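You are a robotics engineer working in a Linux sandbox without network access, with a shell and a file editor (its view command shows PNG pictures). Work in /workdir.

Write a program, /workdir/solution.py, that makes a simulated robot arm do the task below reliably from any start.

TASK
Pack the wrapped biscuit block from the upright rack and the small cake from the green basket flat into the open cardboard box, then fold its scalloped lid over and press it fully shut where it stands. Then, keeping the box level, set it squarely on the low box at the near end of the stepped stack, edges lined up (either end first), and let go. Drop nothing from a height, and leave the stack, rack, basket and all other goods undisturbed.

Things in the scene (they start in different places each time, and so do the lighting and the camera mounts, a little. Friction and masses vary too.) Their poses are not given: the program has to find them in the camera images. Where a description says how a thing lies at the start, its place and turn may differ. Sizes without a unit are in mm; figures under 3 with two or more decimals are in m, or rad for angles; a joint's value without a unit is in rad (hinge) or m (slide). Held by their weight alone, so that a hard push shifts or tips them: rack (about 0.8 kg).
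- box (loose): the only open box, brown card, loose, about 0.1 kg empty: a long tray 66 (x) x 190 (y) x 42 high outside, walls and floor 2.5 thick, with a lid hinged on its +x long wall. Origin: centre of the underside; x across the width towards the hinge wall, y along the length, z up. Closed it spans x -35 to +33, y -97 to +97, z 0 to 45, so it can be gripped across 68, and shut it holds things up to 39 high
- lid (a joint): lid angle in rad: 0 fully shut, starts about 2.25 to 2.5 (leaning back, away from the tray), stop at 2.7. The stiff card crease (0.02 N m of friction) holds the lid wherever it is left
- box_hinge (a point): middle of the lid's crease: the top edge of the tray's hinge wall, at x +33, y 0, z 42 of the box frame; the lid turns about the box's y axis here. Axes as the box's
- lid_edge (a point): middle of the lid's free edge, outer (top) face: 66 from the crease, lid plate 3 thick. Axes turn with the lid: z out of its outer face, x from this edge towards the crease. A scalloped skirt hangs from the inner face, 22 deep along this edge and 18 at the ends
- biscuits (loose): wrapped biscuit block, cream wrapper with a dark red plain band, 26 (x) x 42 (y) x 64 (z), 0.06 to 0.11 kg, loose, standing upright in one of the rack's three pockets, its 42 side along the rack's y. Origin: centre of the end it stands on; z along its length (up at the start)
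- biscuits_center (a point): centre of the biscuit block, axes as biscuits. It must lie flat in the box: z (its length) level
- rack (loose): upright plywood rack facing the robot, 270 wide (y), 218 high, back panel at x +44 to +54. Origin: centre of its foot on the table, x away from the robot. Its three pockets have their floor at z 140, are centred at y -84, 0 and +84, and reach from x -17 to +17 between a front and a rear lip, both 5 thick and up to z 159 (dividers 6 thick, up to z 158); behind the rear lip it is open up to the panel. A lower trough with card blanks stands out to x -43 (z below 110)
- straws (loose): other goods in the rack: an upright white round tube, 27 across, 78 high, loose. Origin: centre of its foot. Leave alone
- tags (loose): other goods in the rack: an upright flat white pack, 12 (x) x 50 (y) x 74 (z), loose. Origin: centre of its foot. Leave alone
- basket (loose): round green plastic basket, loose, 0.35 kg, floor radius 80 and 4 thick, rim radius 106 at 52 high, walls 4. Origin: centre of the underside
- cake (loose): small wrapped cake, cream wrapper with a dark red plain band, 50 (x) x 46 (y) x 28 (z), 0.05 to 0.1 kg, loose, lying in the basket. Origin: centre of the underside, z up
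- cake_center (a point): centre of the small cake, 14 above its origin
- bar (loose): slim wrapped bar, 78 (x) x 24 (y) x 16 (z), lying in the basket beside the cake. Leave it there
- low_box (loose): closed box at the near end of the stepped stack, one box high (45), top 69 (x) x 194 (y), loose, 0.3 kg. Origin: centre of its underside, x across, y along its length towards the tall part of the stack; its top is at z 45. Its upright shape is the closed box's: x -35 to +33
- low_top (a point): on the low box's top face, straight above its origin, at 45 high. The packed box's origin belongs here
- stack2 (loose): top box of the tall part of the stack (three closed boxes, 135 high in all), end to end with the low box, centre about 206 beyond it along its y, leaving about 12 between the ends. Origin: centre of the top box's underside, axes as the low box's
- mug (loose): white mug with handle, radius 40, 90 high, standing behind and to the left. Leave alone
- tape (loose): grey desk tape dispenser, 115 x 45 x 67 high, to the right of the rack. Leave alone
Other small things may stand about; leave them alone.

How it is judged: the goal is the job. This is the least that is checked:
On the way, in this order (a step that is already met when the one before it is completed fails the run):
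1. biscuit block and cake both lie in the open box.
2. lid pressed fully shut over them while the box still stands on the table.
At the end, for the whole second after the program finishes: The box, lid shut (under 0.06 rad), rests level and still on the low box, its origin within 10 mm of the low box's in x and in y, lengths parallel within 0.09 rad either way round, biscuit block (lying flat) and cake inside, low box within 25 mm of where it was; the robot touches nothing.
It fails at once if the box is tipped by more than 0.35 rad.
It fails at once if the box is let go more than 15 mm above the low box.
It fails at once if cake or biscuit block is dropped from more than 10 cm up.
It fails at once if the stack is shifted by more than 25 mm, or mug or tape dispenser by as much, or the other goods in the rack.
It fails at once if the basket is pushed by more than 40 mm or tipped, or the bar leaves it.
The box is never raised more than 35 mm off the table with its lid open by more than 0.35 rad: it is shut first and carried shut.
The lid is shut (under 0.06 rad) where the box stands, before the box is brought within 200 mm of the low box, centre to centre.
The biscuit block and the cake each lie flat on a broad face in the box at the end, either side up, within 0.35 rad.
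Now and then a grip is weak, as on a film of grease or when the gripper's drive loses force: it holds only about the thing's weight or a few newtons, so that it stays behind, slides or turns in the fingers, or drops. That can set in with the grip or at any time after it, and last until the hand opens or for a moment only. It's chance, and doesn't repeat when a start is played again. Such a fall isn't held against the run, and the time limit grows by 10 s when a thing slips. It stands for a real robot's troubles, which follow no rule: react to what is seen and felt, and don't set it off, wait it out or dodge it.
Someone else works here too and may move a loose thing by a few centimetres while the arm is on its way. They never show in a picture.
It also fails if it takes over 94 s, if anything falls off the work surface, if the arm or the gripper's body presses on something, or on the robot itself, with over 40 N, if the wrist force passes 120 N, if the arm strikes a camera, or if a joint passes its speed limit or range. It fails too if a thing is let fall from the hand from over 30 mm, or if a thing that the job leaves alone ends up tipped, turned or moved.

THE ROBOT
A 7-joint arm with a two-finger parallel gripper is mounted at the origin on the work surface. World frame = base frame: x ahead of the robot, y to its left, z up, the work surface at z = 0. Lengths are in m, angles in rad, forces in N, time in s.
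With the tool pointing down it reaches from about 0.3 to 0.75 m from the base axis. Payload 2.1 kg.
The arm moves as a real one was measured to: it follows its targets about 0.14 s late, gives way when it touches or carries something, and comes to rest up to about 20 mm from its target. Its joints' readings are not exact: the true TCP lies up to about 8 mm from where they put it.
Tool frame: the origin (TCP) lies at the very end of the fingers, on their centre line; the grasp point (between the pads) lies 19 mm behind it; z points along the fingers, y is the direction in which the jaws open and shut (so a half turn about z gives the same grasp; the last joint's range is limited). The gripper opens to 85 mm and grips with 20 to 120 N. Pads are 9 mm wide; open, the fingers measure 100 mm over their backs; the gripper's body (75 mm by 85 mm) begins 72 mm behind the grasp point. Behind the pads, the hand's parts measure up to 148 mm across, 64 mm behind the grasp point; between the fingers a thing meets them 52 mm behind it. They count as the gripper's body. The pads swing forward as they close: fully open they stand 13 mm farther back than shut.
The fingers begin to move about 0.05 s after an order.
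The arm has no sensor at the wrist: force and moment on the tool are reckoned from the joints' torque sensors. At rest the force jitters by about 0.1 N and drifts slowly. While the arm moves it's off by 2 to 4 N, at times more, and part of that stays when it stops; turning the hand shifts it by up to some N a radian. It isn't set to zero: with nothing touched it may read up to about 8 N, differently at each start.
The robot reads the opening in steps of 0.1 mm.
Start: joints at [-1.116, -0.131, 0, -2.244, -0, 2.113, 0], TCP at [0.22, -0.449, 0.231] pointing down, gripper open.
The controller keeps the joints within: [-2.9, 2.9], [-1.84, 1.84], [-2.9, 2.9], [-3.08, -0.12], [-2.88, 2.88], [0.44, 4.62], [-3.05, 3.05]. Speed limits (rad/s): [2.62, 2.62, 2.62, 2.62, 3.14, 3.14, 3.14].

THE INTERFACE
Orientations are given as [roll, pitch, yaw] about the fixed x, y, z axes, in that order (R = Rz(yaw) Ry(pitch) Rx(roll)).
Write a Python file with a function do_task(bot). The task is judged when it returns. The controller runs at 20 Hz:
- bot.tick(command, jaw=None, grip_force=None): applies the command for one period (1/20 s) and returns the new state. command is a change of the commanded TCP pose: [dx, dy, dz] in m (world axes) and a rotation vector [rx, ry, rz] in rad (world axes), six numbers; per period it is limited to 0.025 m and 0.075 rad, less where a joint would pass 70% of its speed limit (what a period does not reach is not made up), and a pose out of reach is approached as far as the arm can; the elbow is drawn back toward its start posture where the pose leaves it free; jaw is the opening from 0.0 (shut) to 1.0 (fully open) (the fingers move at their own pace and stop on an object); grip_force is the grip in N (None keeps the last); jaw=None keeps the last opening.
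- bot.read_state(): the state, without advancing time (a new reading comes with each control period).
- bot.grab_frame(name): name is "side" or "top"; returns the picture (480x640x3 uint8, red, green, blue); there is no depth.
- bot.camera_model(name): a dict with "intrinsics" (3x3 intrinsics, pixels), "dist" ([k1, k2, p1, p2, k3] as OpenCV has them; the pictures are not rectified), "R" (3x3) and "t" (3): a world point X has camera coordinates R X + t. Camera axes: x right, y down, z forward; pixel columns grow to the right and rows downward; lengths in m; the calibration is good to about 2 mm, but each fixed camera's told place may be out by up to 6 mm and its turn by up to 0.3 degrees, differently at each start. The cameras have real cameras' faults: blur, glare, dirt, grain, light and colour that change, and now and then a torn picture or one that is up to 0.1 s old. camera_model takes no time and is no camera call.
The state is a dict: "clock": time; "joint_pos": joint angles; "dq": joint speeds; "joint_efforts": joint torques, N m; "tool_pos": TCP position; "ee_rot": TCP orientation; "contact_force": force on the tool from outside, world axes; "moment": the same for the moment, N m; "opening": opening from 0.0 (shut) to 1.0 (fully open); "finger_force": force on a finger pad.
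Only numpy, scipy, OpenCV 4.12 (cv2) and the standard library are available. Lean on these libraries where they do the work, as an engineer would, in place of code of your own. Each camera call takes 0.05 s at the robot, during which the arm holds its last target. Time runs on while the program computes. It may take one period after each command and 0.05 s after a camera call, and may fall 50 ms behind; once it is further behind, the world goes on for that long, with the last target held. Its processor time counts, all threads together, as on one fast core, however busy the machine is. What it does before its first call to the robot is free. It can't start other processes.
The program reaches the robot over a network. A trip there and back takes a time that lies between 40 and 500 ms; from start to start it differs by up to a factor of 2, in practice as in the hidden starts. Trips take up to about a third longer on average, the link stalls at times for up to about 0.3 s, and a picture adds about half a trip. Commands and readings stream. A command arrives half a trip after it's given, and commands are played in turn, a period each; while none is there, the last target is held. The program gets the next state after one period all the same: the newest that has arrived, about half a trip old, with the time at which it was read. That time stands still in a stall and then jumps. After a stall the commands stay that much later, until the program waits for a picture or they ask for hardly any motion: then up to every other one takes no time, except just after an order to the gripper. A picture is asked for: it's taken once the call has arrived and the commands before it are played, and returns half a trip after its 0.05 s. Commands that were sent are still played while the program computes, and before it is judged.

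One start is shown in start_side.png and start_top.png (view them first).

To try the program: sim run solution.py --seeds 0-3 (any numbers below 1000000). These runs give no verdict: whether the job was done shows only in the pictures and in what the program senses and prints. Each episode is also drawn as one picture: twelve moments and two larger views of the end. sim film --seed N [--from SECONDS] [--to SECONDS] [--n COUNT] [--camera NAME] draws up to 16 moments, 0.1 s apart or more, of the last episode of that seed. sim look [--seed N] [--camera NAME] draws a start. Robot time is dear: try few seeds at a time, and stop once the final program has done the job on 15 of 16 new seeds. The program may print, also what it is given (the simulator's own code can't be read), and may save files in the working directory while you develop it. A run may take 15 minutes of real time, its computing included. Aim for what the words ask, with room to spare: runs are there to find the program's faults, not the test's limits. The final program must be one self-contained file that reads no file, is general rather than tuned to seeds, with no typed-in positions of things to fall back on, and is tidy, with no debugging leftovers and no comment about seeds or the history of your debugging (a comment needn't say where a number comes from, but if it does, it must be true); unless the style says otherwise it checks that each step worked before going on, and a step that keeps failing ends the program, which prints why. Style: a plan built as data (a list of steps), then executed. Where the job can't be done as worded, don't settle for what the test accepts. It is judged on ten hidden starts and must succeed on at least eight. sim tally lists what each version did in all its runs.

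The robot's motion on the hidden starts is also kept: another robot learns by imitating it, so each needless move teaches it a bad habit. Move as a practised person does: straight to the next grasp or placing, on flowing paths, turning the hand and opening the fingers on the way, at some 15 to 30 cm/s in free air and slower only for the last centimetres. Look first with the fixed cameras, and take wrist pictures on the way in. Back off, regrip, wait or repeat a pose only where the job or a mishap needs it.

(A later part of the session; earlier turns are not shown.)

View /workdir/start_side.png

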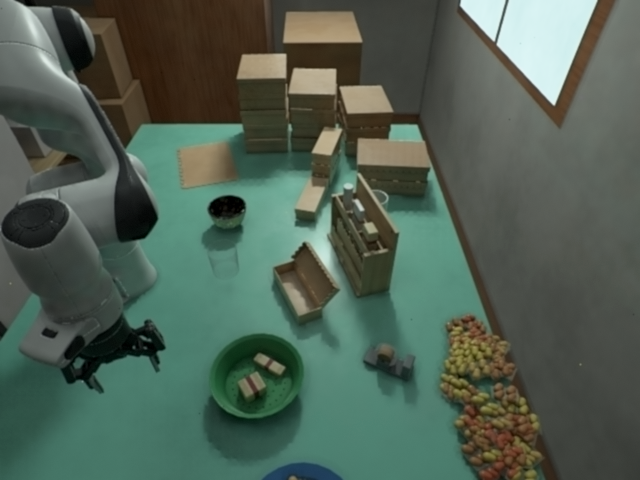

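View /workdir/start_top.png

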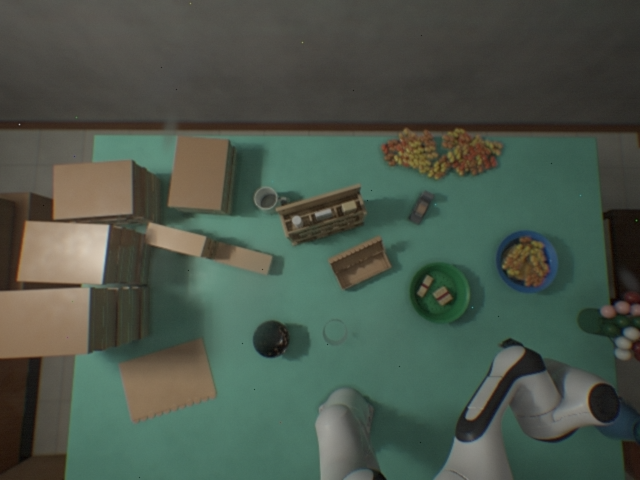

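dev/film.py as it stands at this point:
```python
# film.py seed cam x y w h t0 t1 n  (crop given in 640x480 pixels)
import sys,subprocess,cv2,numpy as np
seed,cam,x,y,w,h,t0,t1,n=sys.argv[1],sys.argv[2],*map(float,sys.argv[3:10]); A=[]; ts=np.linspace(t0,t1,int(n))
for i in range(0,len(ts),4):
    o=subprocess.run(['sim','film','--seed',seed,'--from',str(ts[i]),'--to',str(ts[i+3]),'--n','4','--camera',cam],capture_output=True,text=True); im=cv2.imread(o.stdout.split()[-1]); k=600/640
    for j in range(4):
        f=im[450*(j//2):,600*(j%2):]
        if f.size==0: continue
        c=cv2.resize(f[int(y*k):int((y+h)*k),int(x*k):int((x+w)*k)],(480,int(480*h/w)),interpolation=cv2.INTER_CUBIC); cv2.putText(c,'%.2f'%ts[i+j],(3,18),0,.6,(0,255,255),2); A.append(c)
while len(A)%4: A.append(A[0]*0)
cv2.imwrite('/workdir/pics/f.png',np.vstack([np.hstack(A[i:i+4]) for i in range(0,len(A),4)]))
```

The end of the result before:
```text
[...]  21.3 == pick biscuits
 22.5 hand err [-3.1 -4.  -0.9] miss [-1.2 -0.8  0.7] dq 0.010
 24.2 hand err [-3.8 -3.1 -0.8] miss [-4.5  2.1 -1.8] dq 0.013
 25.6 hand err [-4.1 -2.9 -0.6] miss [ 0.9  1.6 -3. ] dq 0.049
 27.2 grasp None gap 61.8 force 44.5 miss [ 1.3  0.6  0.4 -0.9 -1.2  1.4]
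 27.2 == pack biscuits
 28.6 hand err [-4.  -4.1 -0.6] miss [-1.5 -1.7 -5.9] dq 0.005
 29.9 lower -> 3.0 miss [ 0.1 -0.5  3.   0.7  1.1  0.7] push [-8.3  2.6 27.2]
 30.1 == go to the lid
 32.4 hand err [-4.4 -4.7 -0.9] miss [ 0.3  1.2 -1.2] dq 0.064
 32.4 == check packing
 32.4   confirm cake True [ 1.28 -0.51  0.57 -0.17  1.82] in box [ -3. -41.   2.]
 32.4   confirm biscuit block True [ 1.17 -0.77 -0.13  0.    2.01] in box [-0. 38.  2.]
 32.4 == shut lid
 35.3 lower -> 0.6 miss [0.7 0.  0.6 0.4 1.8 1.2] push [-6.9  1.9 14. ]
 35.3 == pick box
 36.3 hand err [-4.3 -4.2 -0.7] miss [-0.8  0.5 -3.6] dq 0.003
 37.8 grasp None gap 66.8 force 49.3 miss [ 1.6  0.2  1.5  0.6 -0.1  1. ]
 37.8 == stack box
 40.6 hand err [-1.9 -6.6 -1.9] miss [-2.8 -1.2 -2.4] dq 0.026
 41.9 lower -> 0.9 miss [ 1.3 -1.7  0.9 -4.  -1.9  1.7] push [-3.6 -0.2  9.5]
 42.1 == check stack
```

```bash
cd /workdir && cp solution.py dev/v6.py && awk 'length>120' solution.py | wc -l; grep -n -i "seed\|debug\|todo\|open(" solution.py; python3 -m pyflakes solution.py 2>&1 | head -3; echo "--- v6" >> dev/final.log; sim run solution.py --seeds 104-107 | tee -a dev/final.log | sed 's/peaks (.*limit): //'
```

```text
0
seed 104: ran (29.88 s, 0.76 s of it while the program computed)
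  {'wrist_N': 16.34, 'joint_speed': 0.49}
  printed:
    done: the shut box is off the low box by -0.5 mm across, -0.7 mm along and -0.006 rad
seed 105: ran (30.62 s, 0.93 s of it while the program computed)
  {'wrist_N': 8.29, 'joint_speed': 0.39}; upsets: ['box was moved 29 mm at 5.4 s']
  printed:
    done: the shut box is off the low box by +1.2 mm across, -1.2 mm along and -0.024 rad
seed 106: ran (29.67 s, 0.57 s of it while the program computed)
  {'wrist_N': 11.96, 'joint_speed': 0.49}
  printed:
    done: the shut box is off the low box by +1.1 mm across, -5.6 mm along and -0.009 rad
seed 107: ran (28.98 s, 0.74 s of it while the program computed)
  {'wrist_N': 12.25, 'joint_speed': 0.6}
  printed:
    done: the shut box is off the low box by +3.0 mm across, -2.0 mm along and -0.002 rad
seed 104 drawn, picture: /workdir/pics/film_56_104.png
seed 105 drawn, picture: /workdir/pics/film_56_105.png
seed 106 drawn, picture: /workdir/pics/film_56_106.png
seed 107 drawn, picture: /workdir/pics/film_56_107.png
4 run
```

View /workdir/pics/film_56_106.png

```bash
cd /workdir && sim run solution.py --seeds 108-111 | tee -a dev/final.log | sed 's/peaks (.*limit): //'
```

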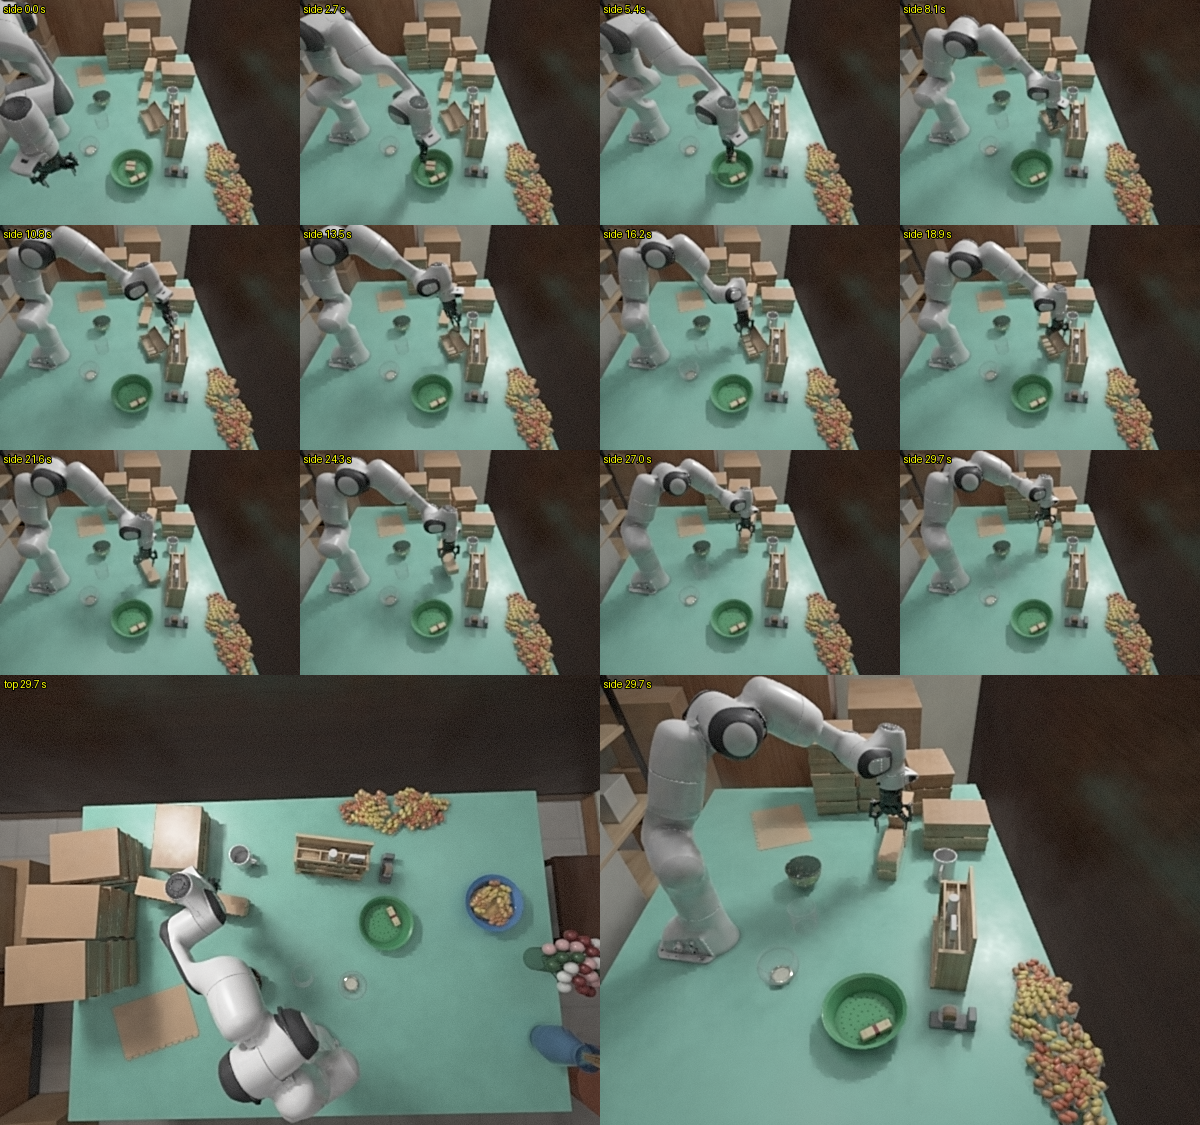

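```text
seed 108: ran (30.14 s, 0.86 s of it while the program computed)
  {'wrist_N': 14.22, 'joint_speed': 0.56}; upsets: ['box was moved 27 mm at 5.1 s']
  printed:
    done: the shut box is off the low box by +2.2 mm across, -2.7 mm along and -0.016 rad
seed 109: ran (28.68 s, 0.62 s of it while the program computed)
  {'wrist_N': 12.95, 'joint_speed': 0.53}
  printed:
    done: the shut box is off the low box by +0.6 mm across, -1.0 mm along and +0.001 rad
seed 110: ran (28.59 s, 0.84 s of it while the program computed)
  {'wrist_N': 15.41, 'joint_speed': 0.52}
  printed:
    done: the shut box is off the low box by +1.1 mm across, -0.3 mm along and -0.003 rad
seed 111: ran (30.12 s, 0.67 s of it while the program computed)
  {'wrist_N': 13.38, 'joint_speed': 0.56}
  printed:
    done: the shut box is off the low box by +1.8 mm across, -0.2 mm along and +0.034 rad
seed 108 drawn, picture: /workdir/pics/film_60_108.png
seed 109 drawn, picture: /workdir/pics/film_60_109.png
seed 110 drawn, picture: /workdir/pics/film_60_110.png
seed 111 drawn, picture: /workdir/pics/film_60_111.png
4 run
```

```bash
cd /workdir && sim run solution.py --seeds 112-115 | tee -a dev/final.log | sed 's/peaks (.*limit): //'
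```

```bash
cd /workdir/dev && python3 film.py 106 side 255 110 110 130 21.0 29.6 16
```

View /workdir/pics/f.png

```text
seed 112: ran (28.58 s, 0.66 s of it while the program computed)
  {'wrist_N': 12.77, 'joint_speed': 0.47}
  printed:
    done: the shut box is off the low box by +2.8 mm across, -1.4 mm along and -0.007 rad
seed 113: ran (29.89 s, 0.63 s of it while the program computed)
  {'wrist_N': 15.01, 'joint_speed': 0.51}
  printed:
    done: the shut box is off the low box by +0.4 mm across, +1.8 mm along and +0.008 rad
seed 114: ran (29.72 s, 0.72 s of it while the program computed)
  {'wrist_N': 14.15, 'joint_speed': 0.48}
  printed:
    done: the shut box is off the low box by +1.6 mm across, +0.9 mm along and -0.010 rad
seed 115: ran (29.7 s, 0.82 s of it while the program computed)
  {'wrist_N': 13.05, 'joint_speed': 0.65}
  printed:
    done: the shut box is off the low box by +0.8 mm across, -1.5 mm along and +0.005 rad
seed 112 drawn, picture: /workdir/pics/film_64_112.png
seed 113 drawn, picture: /workdir/pics/film_64_113.png
seed 114 drawn, picture: /workdir/pics/film_64_114.png
seed 115 drawn, picture: /workdir/pics/film_64_115.png
4 run
```

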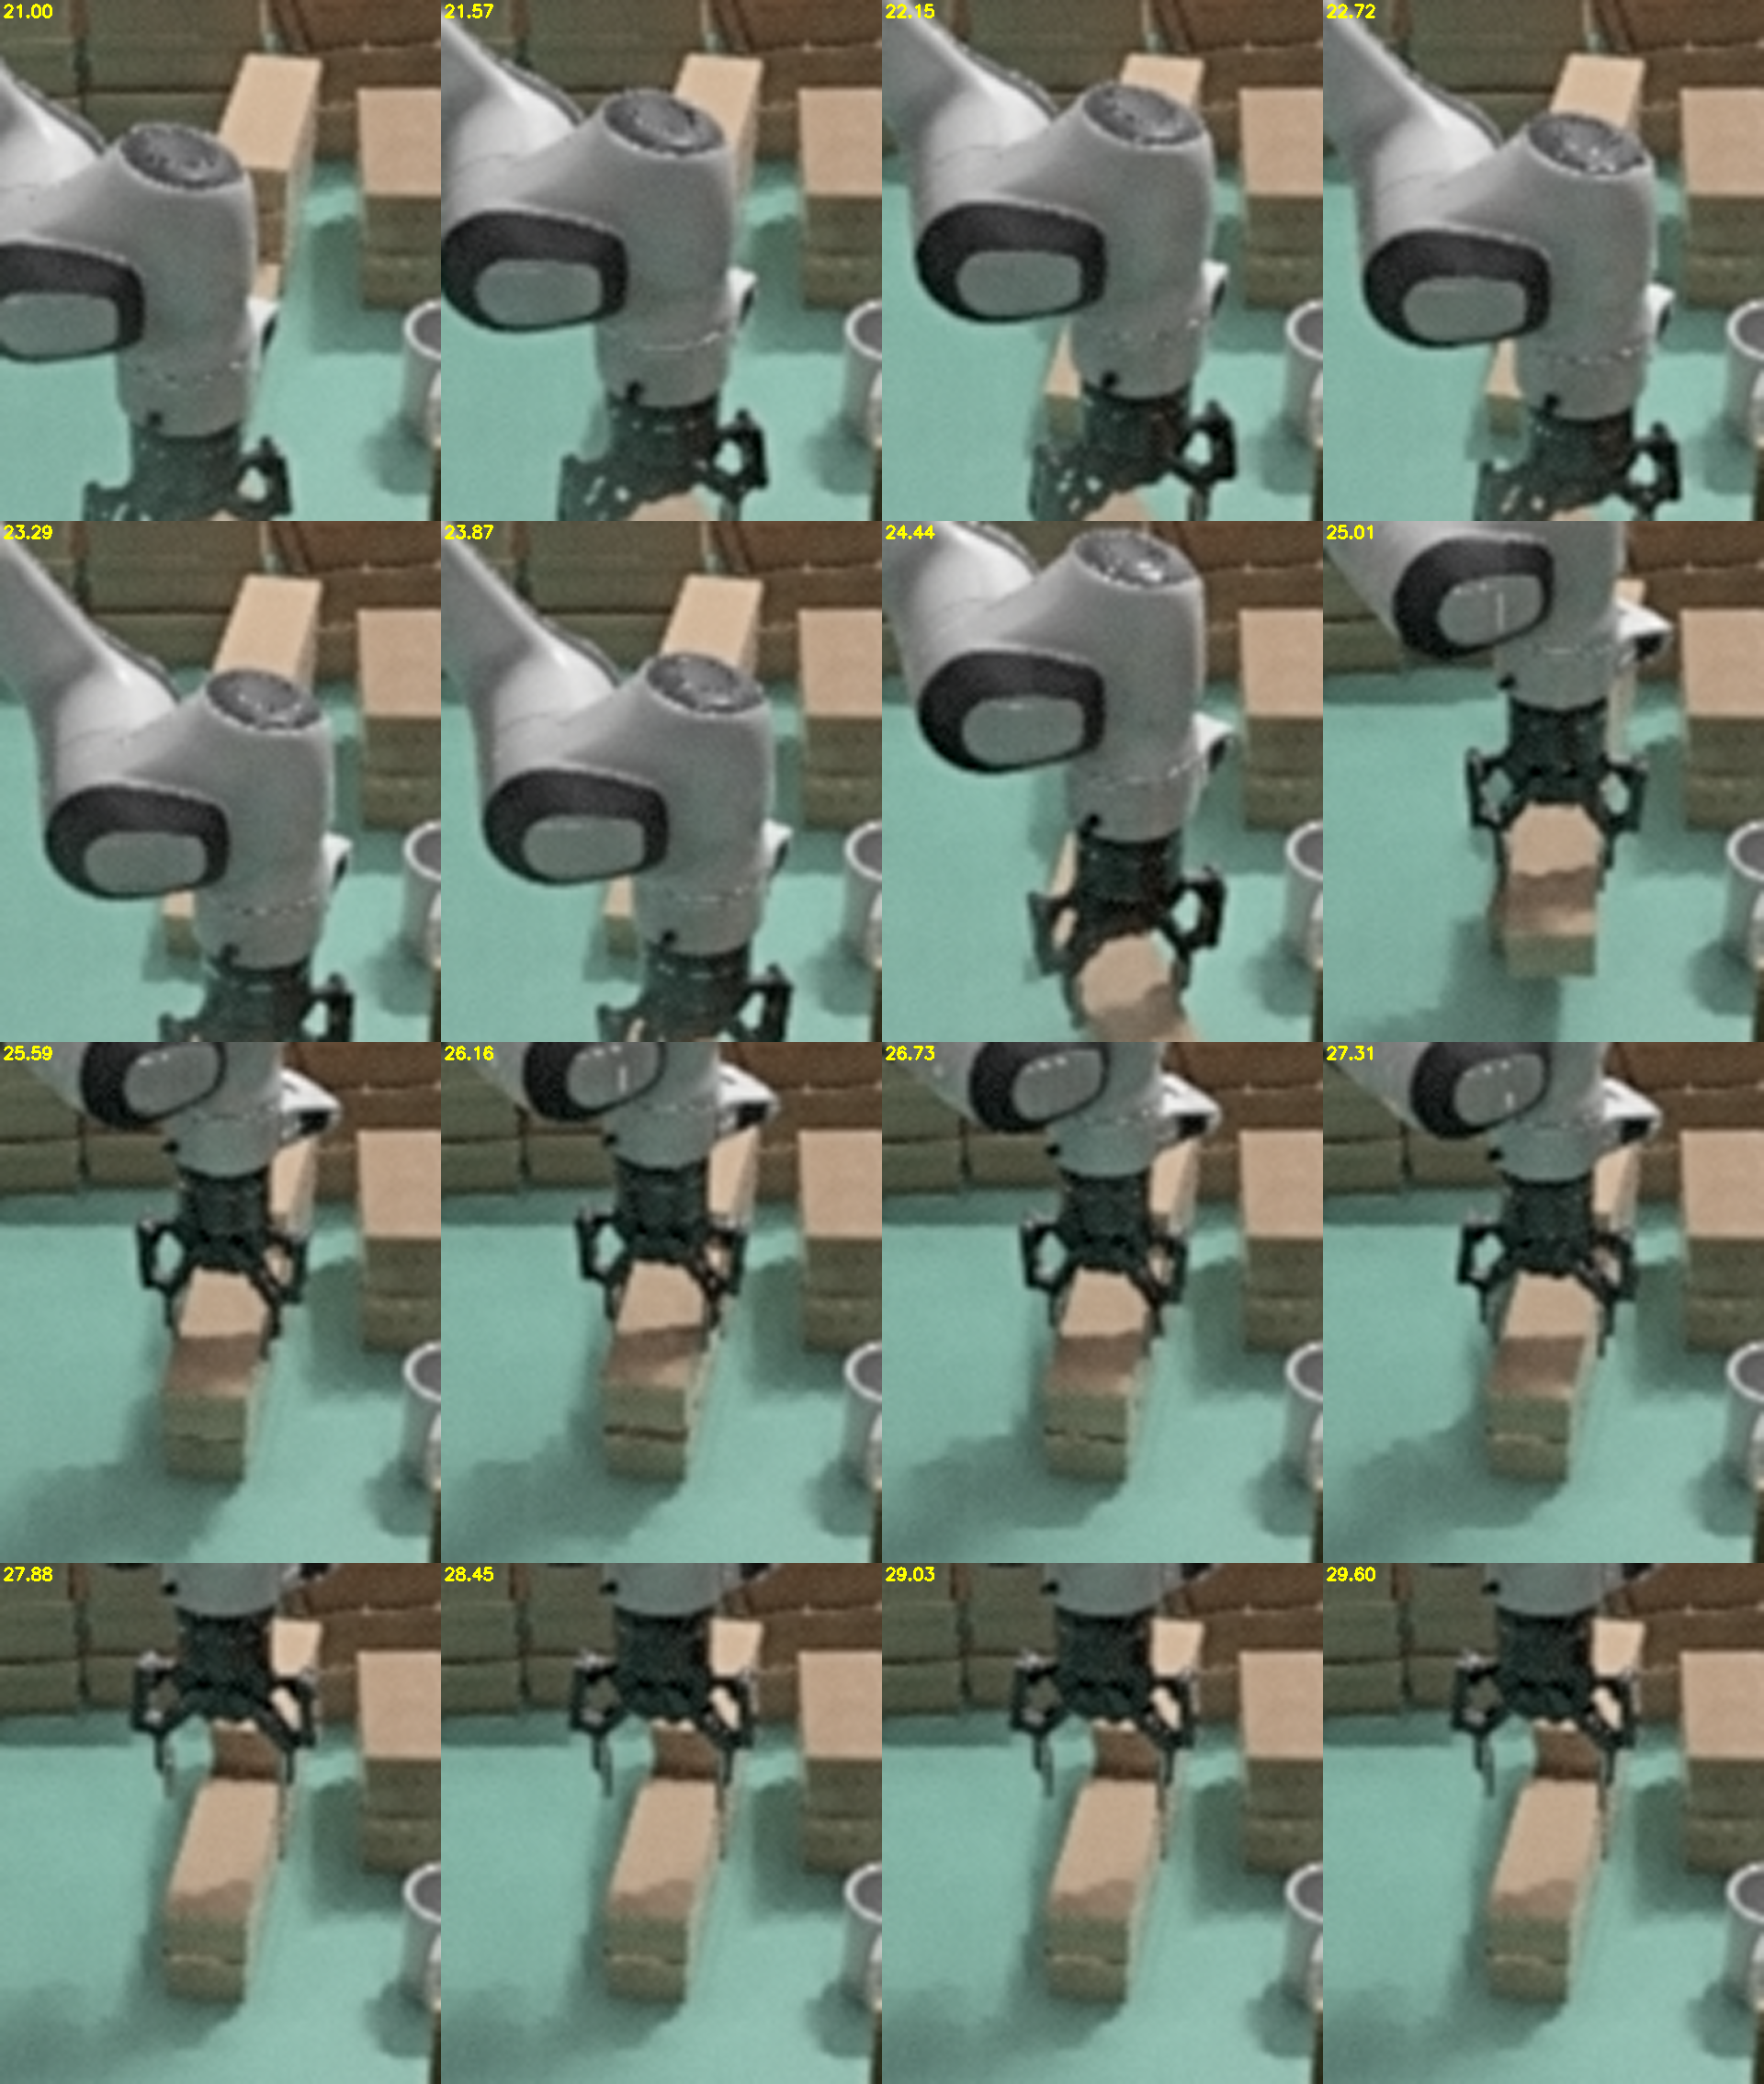

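```bash
cd /workdir && sim run solution.py --seeds 116-119 | tee -a dev/final.log | sed 's/peaks (.*limit): //'; sim tally | tail -3; cmp solution.py dev/v6.py && echo unchanged
python3 - <<'P'
import cv2,glob,numpy as np
A=[];B=[]
for s in range(104,120):
    f=sorted(glob.glob(f'/workdir/pics/film_*_{s}.png'))[-1]; im=cv2.imread(f)
    c=cv2.resize(im[775:1105,770:1050],None,fx=1.6,fy=1.45,interpolation=cv2.INTER_CUBIC); cv2.putText(c,str(s),(4,22),0,.8,(0,255,255),2); A.append(c)
    o=__import__('subprocess')
cv2.imwrite('/workdir/pics/a.png',np.vstack([np.hstack(A[i:i+4]) for i in range(0,16,4)]))
P
```

View /workdir/pics/a.png

```text
seed 116: ran (30.8 s, 0.72 s of it while the program computed)
  {'wrist_N': 14.35, 'joint_speed': 0.67}
  printed:
    done: the shut box is off the low box by +3.2 mm across, -0.3 mm along and +0.019 rad
seed 117: ran (30.88 s, 0.68 s of it while the program computed)
  {'wrist_N': 17.04, 'joint_speed': 0.57}; upsets: ['box was moved 29 mm at 1.8 s']
  printed:
    done: the shut box is off the low box by +1.3 mm across, +0.3 mm along and -0.014 rad
seed 118: ran (30.23 s, 0.69 s of it while the program computed)
  {'wrist_N': 15.8, 'joint_speed': 0.53}; upsets: ['box was moved 15 mm at 5.5 s']
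  printed:
    done: the shut box is off the low box by +2.3 mm across, +0.6 mm along and +0.017 rad
seed 119: ran (29.68 s, 0.81 s of it while the program computed)
  {'wrist_N': 20.51, 'joint_speed': 0.52}; upsets: ['box was moved 27 mm at 6.0 s']
  printed:
    done: the shut box is off the low box by +0.4 mm across, -4.7 mm along and +0.008 rad
seed 116 drawn, picture: /workdir/pics/film_68_116.png
seed 117 drawn, picture: /workdir/pics/film_68_117.png
seed 118 drawn, picture: /workdir/pics/film_68_118.png
seed 119 drawn, picture: /workdir/pics/film_68_119.png
4 run
version 19, dev/run.py: 2 runs, on seeds 30-31; peak wrist force 14 N, highest fall 133 mm, largest shift of a thing to be left alone 3 mm
version 20, dev/run.py: 1 runs, on seeds 30; peak wrist force 14 N, highest fall 133 mm, largest shift of a thing to be left alone 0 mm
version 21, solution.py as it stands: 16 runs, on seeds 104-119; peak wrist force 20 N, highest fall 0 mm, largest shift of a thing to be left alone 0 mm
unchanged
```

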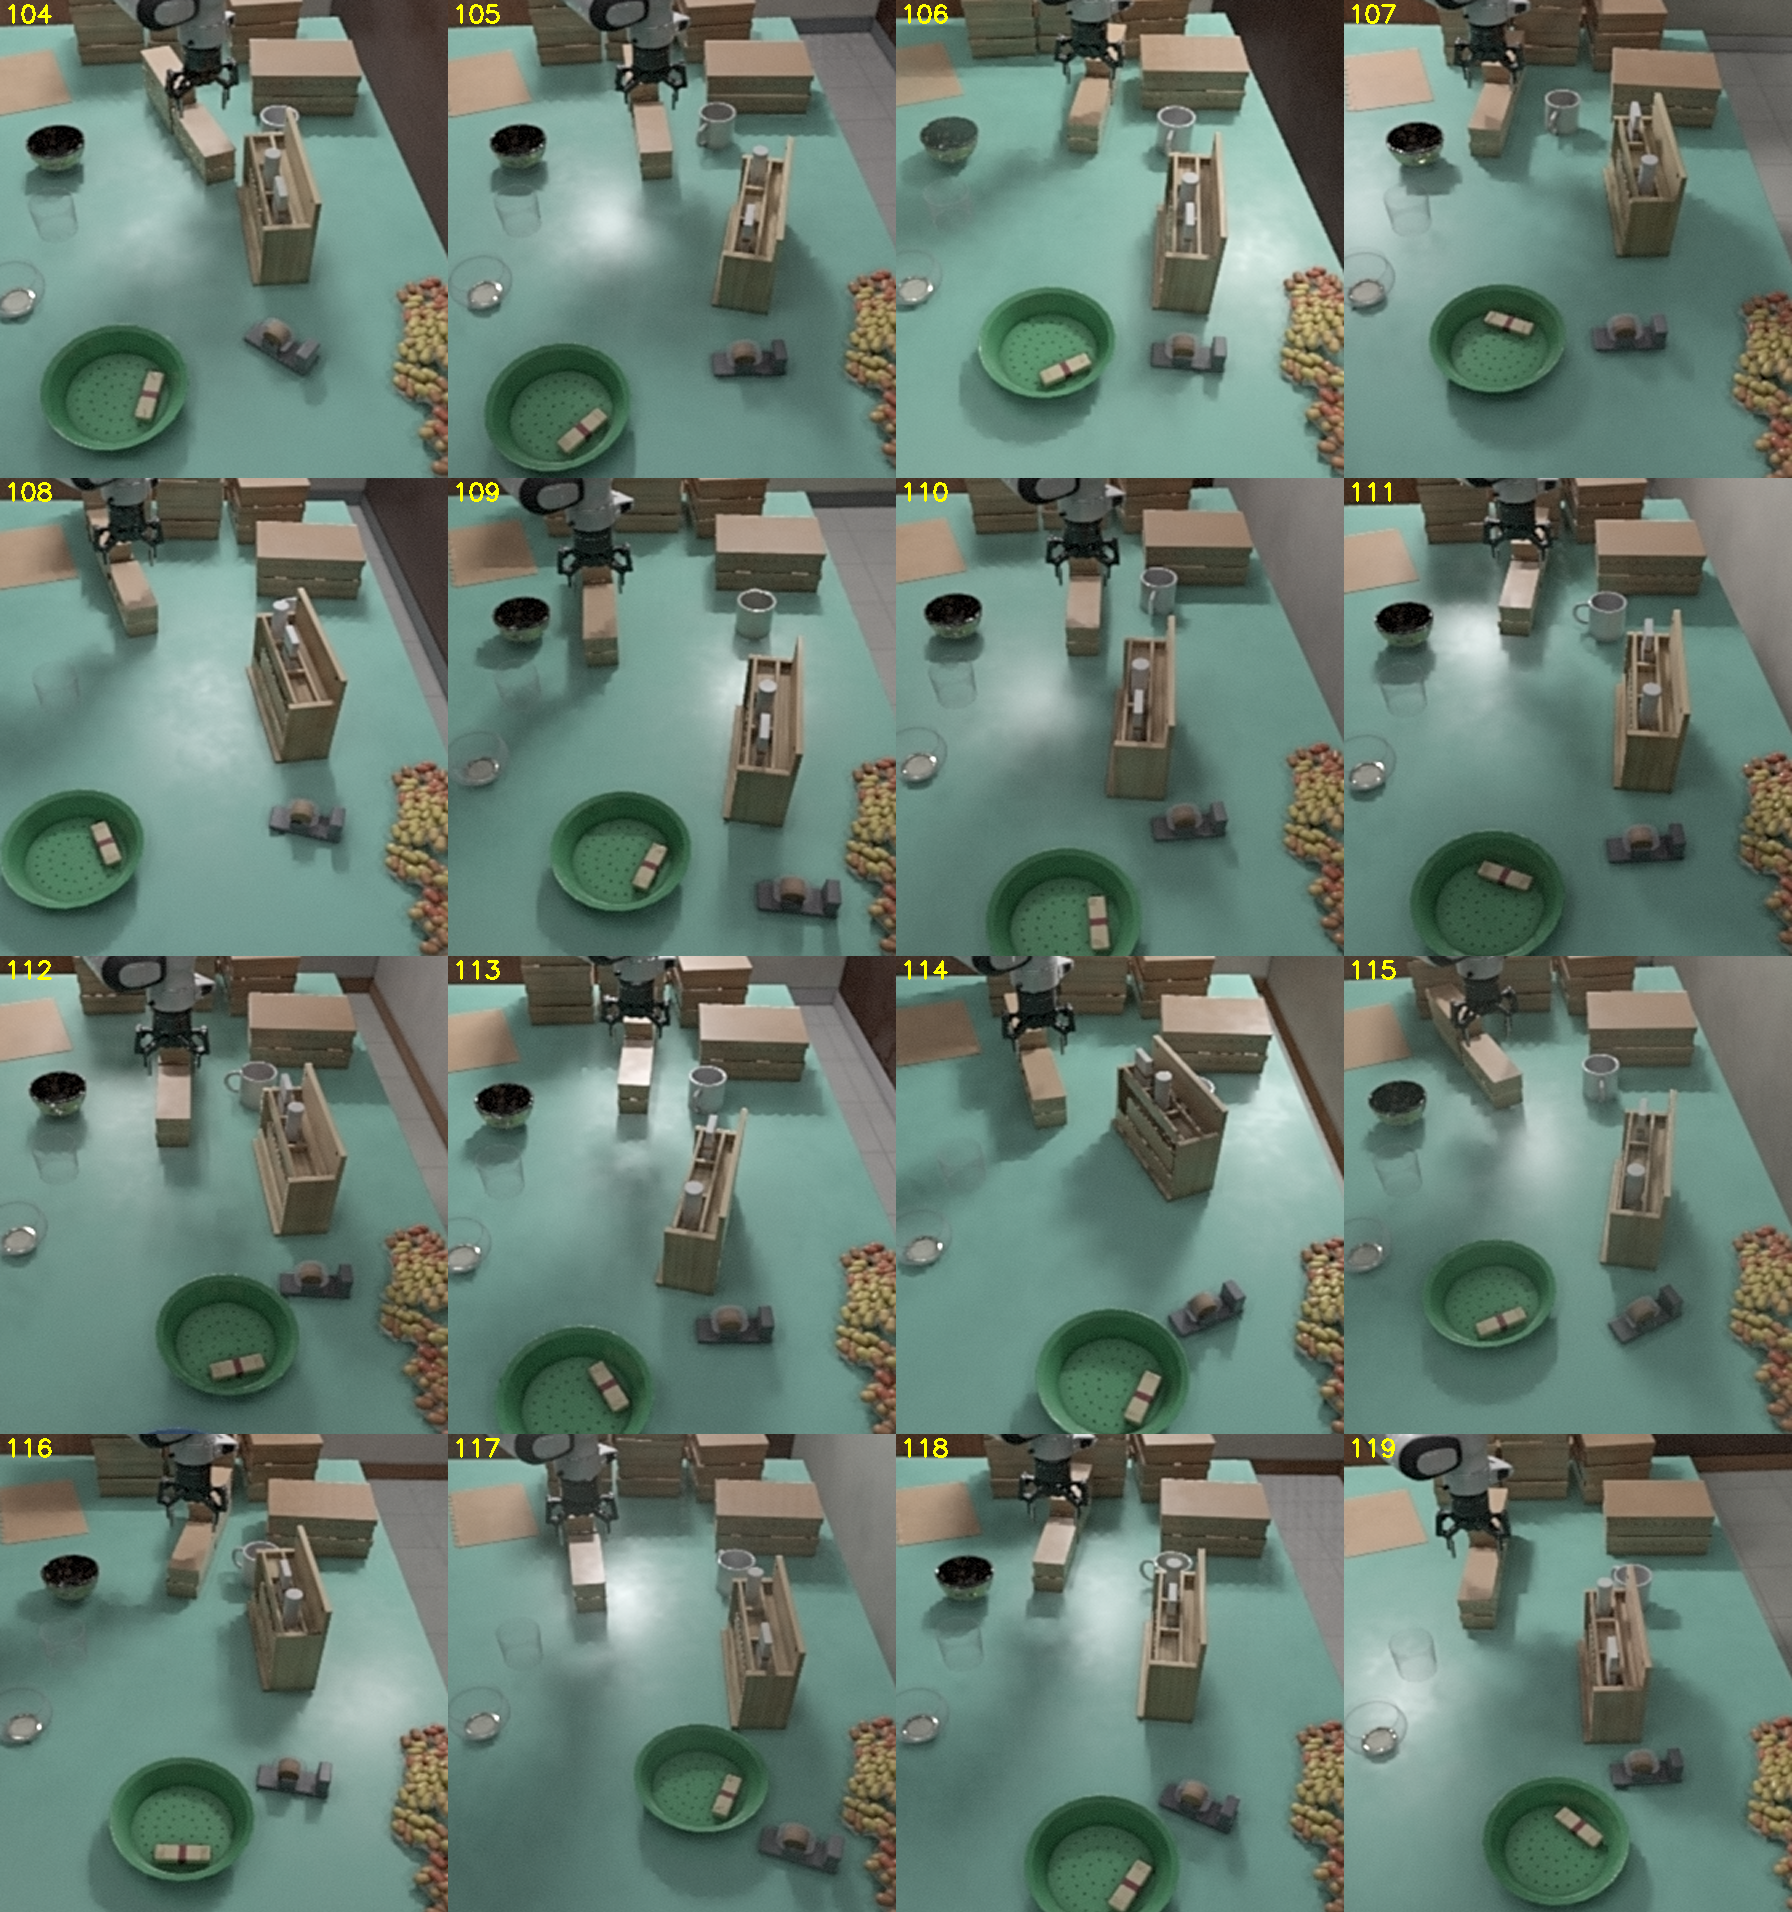

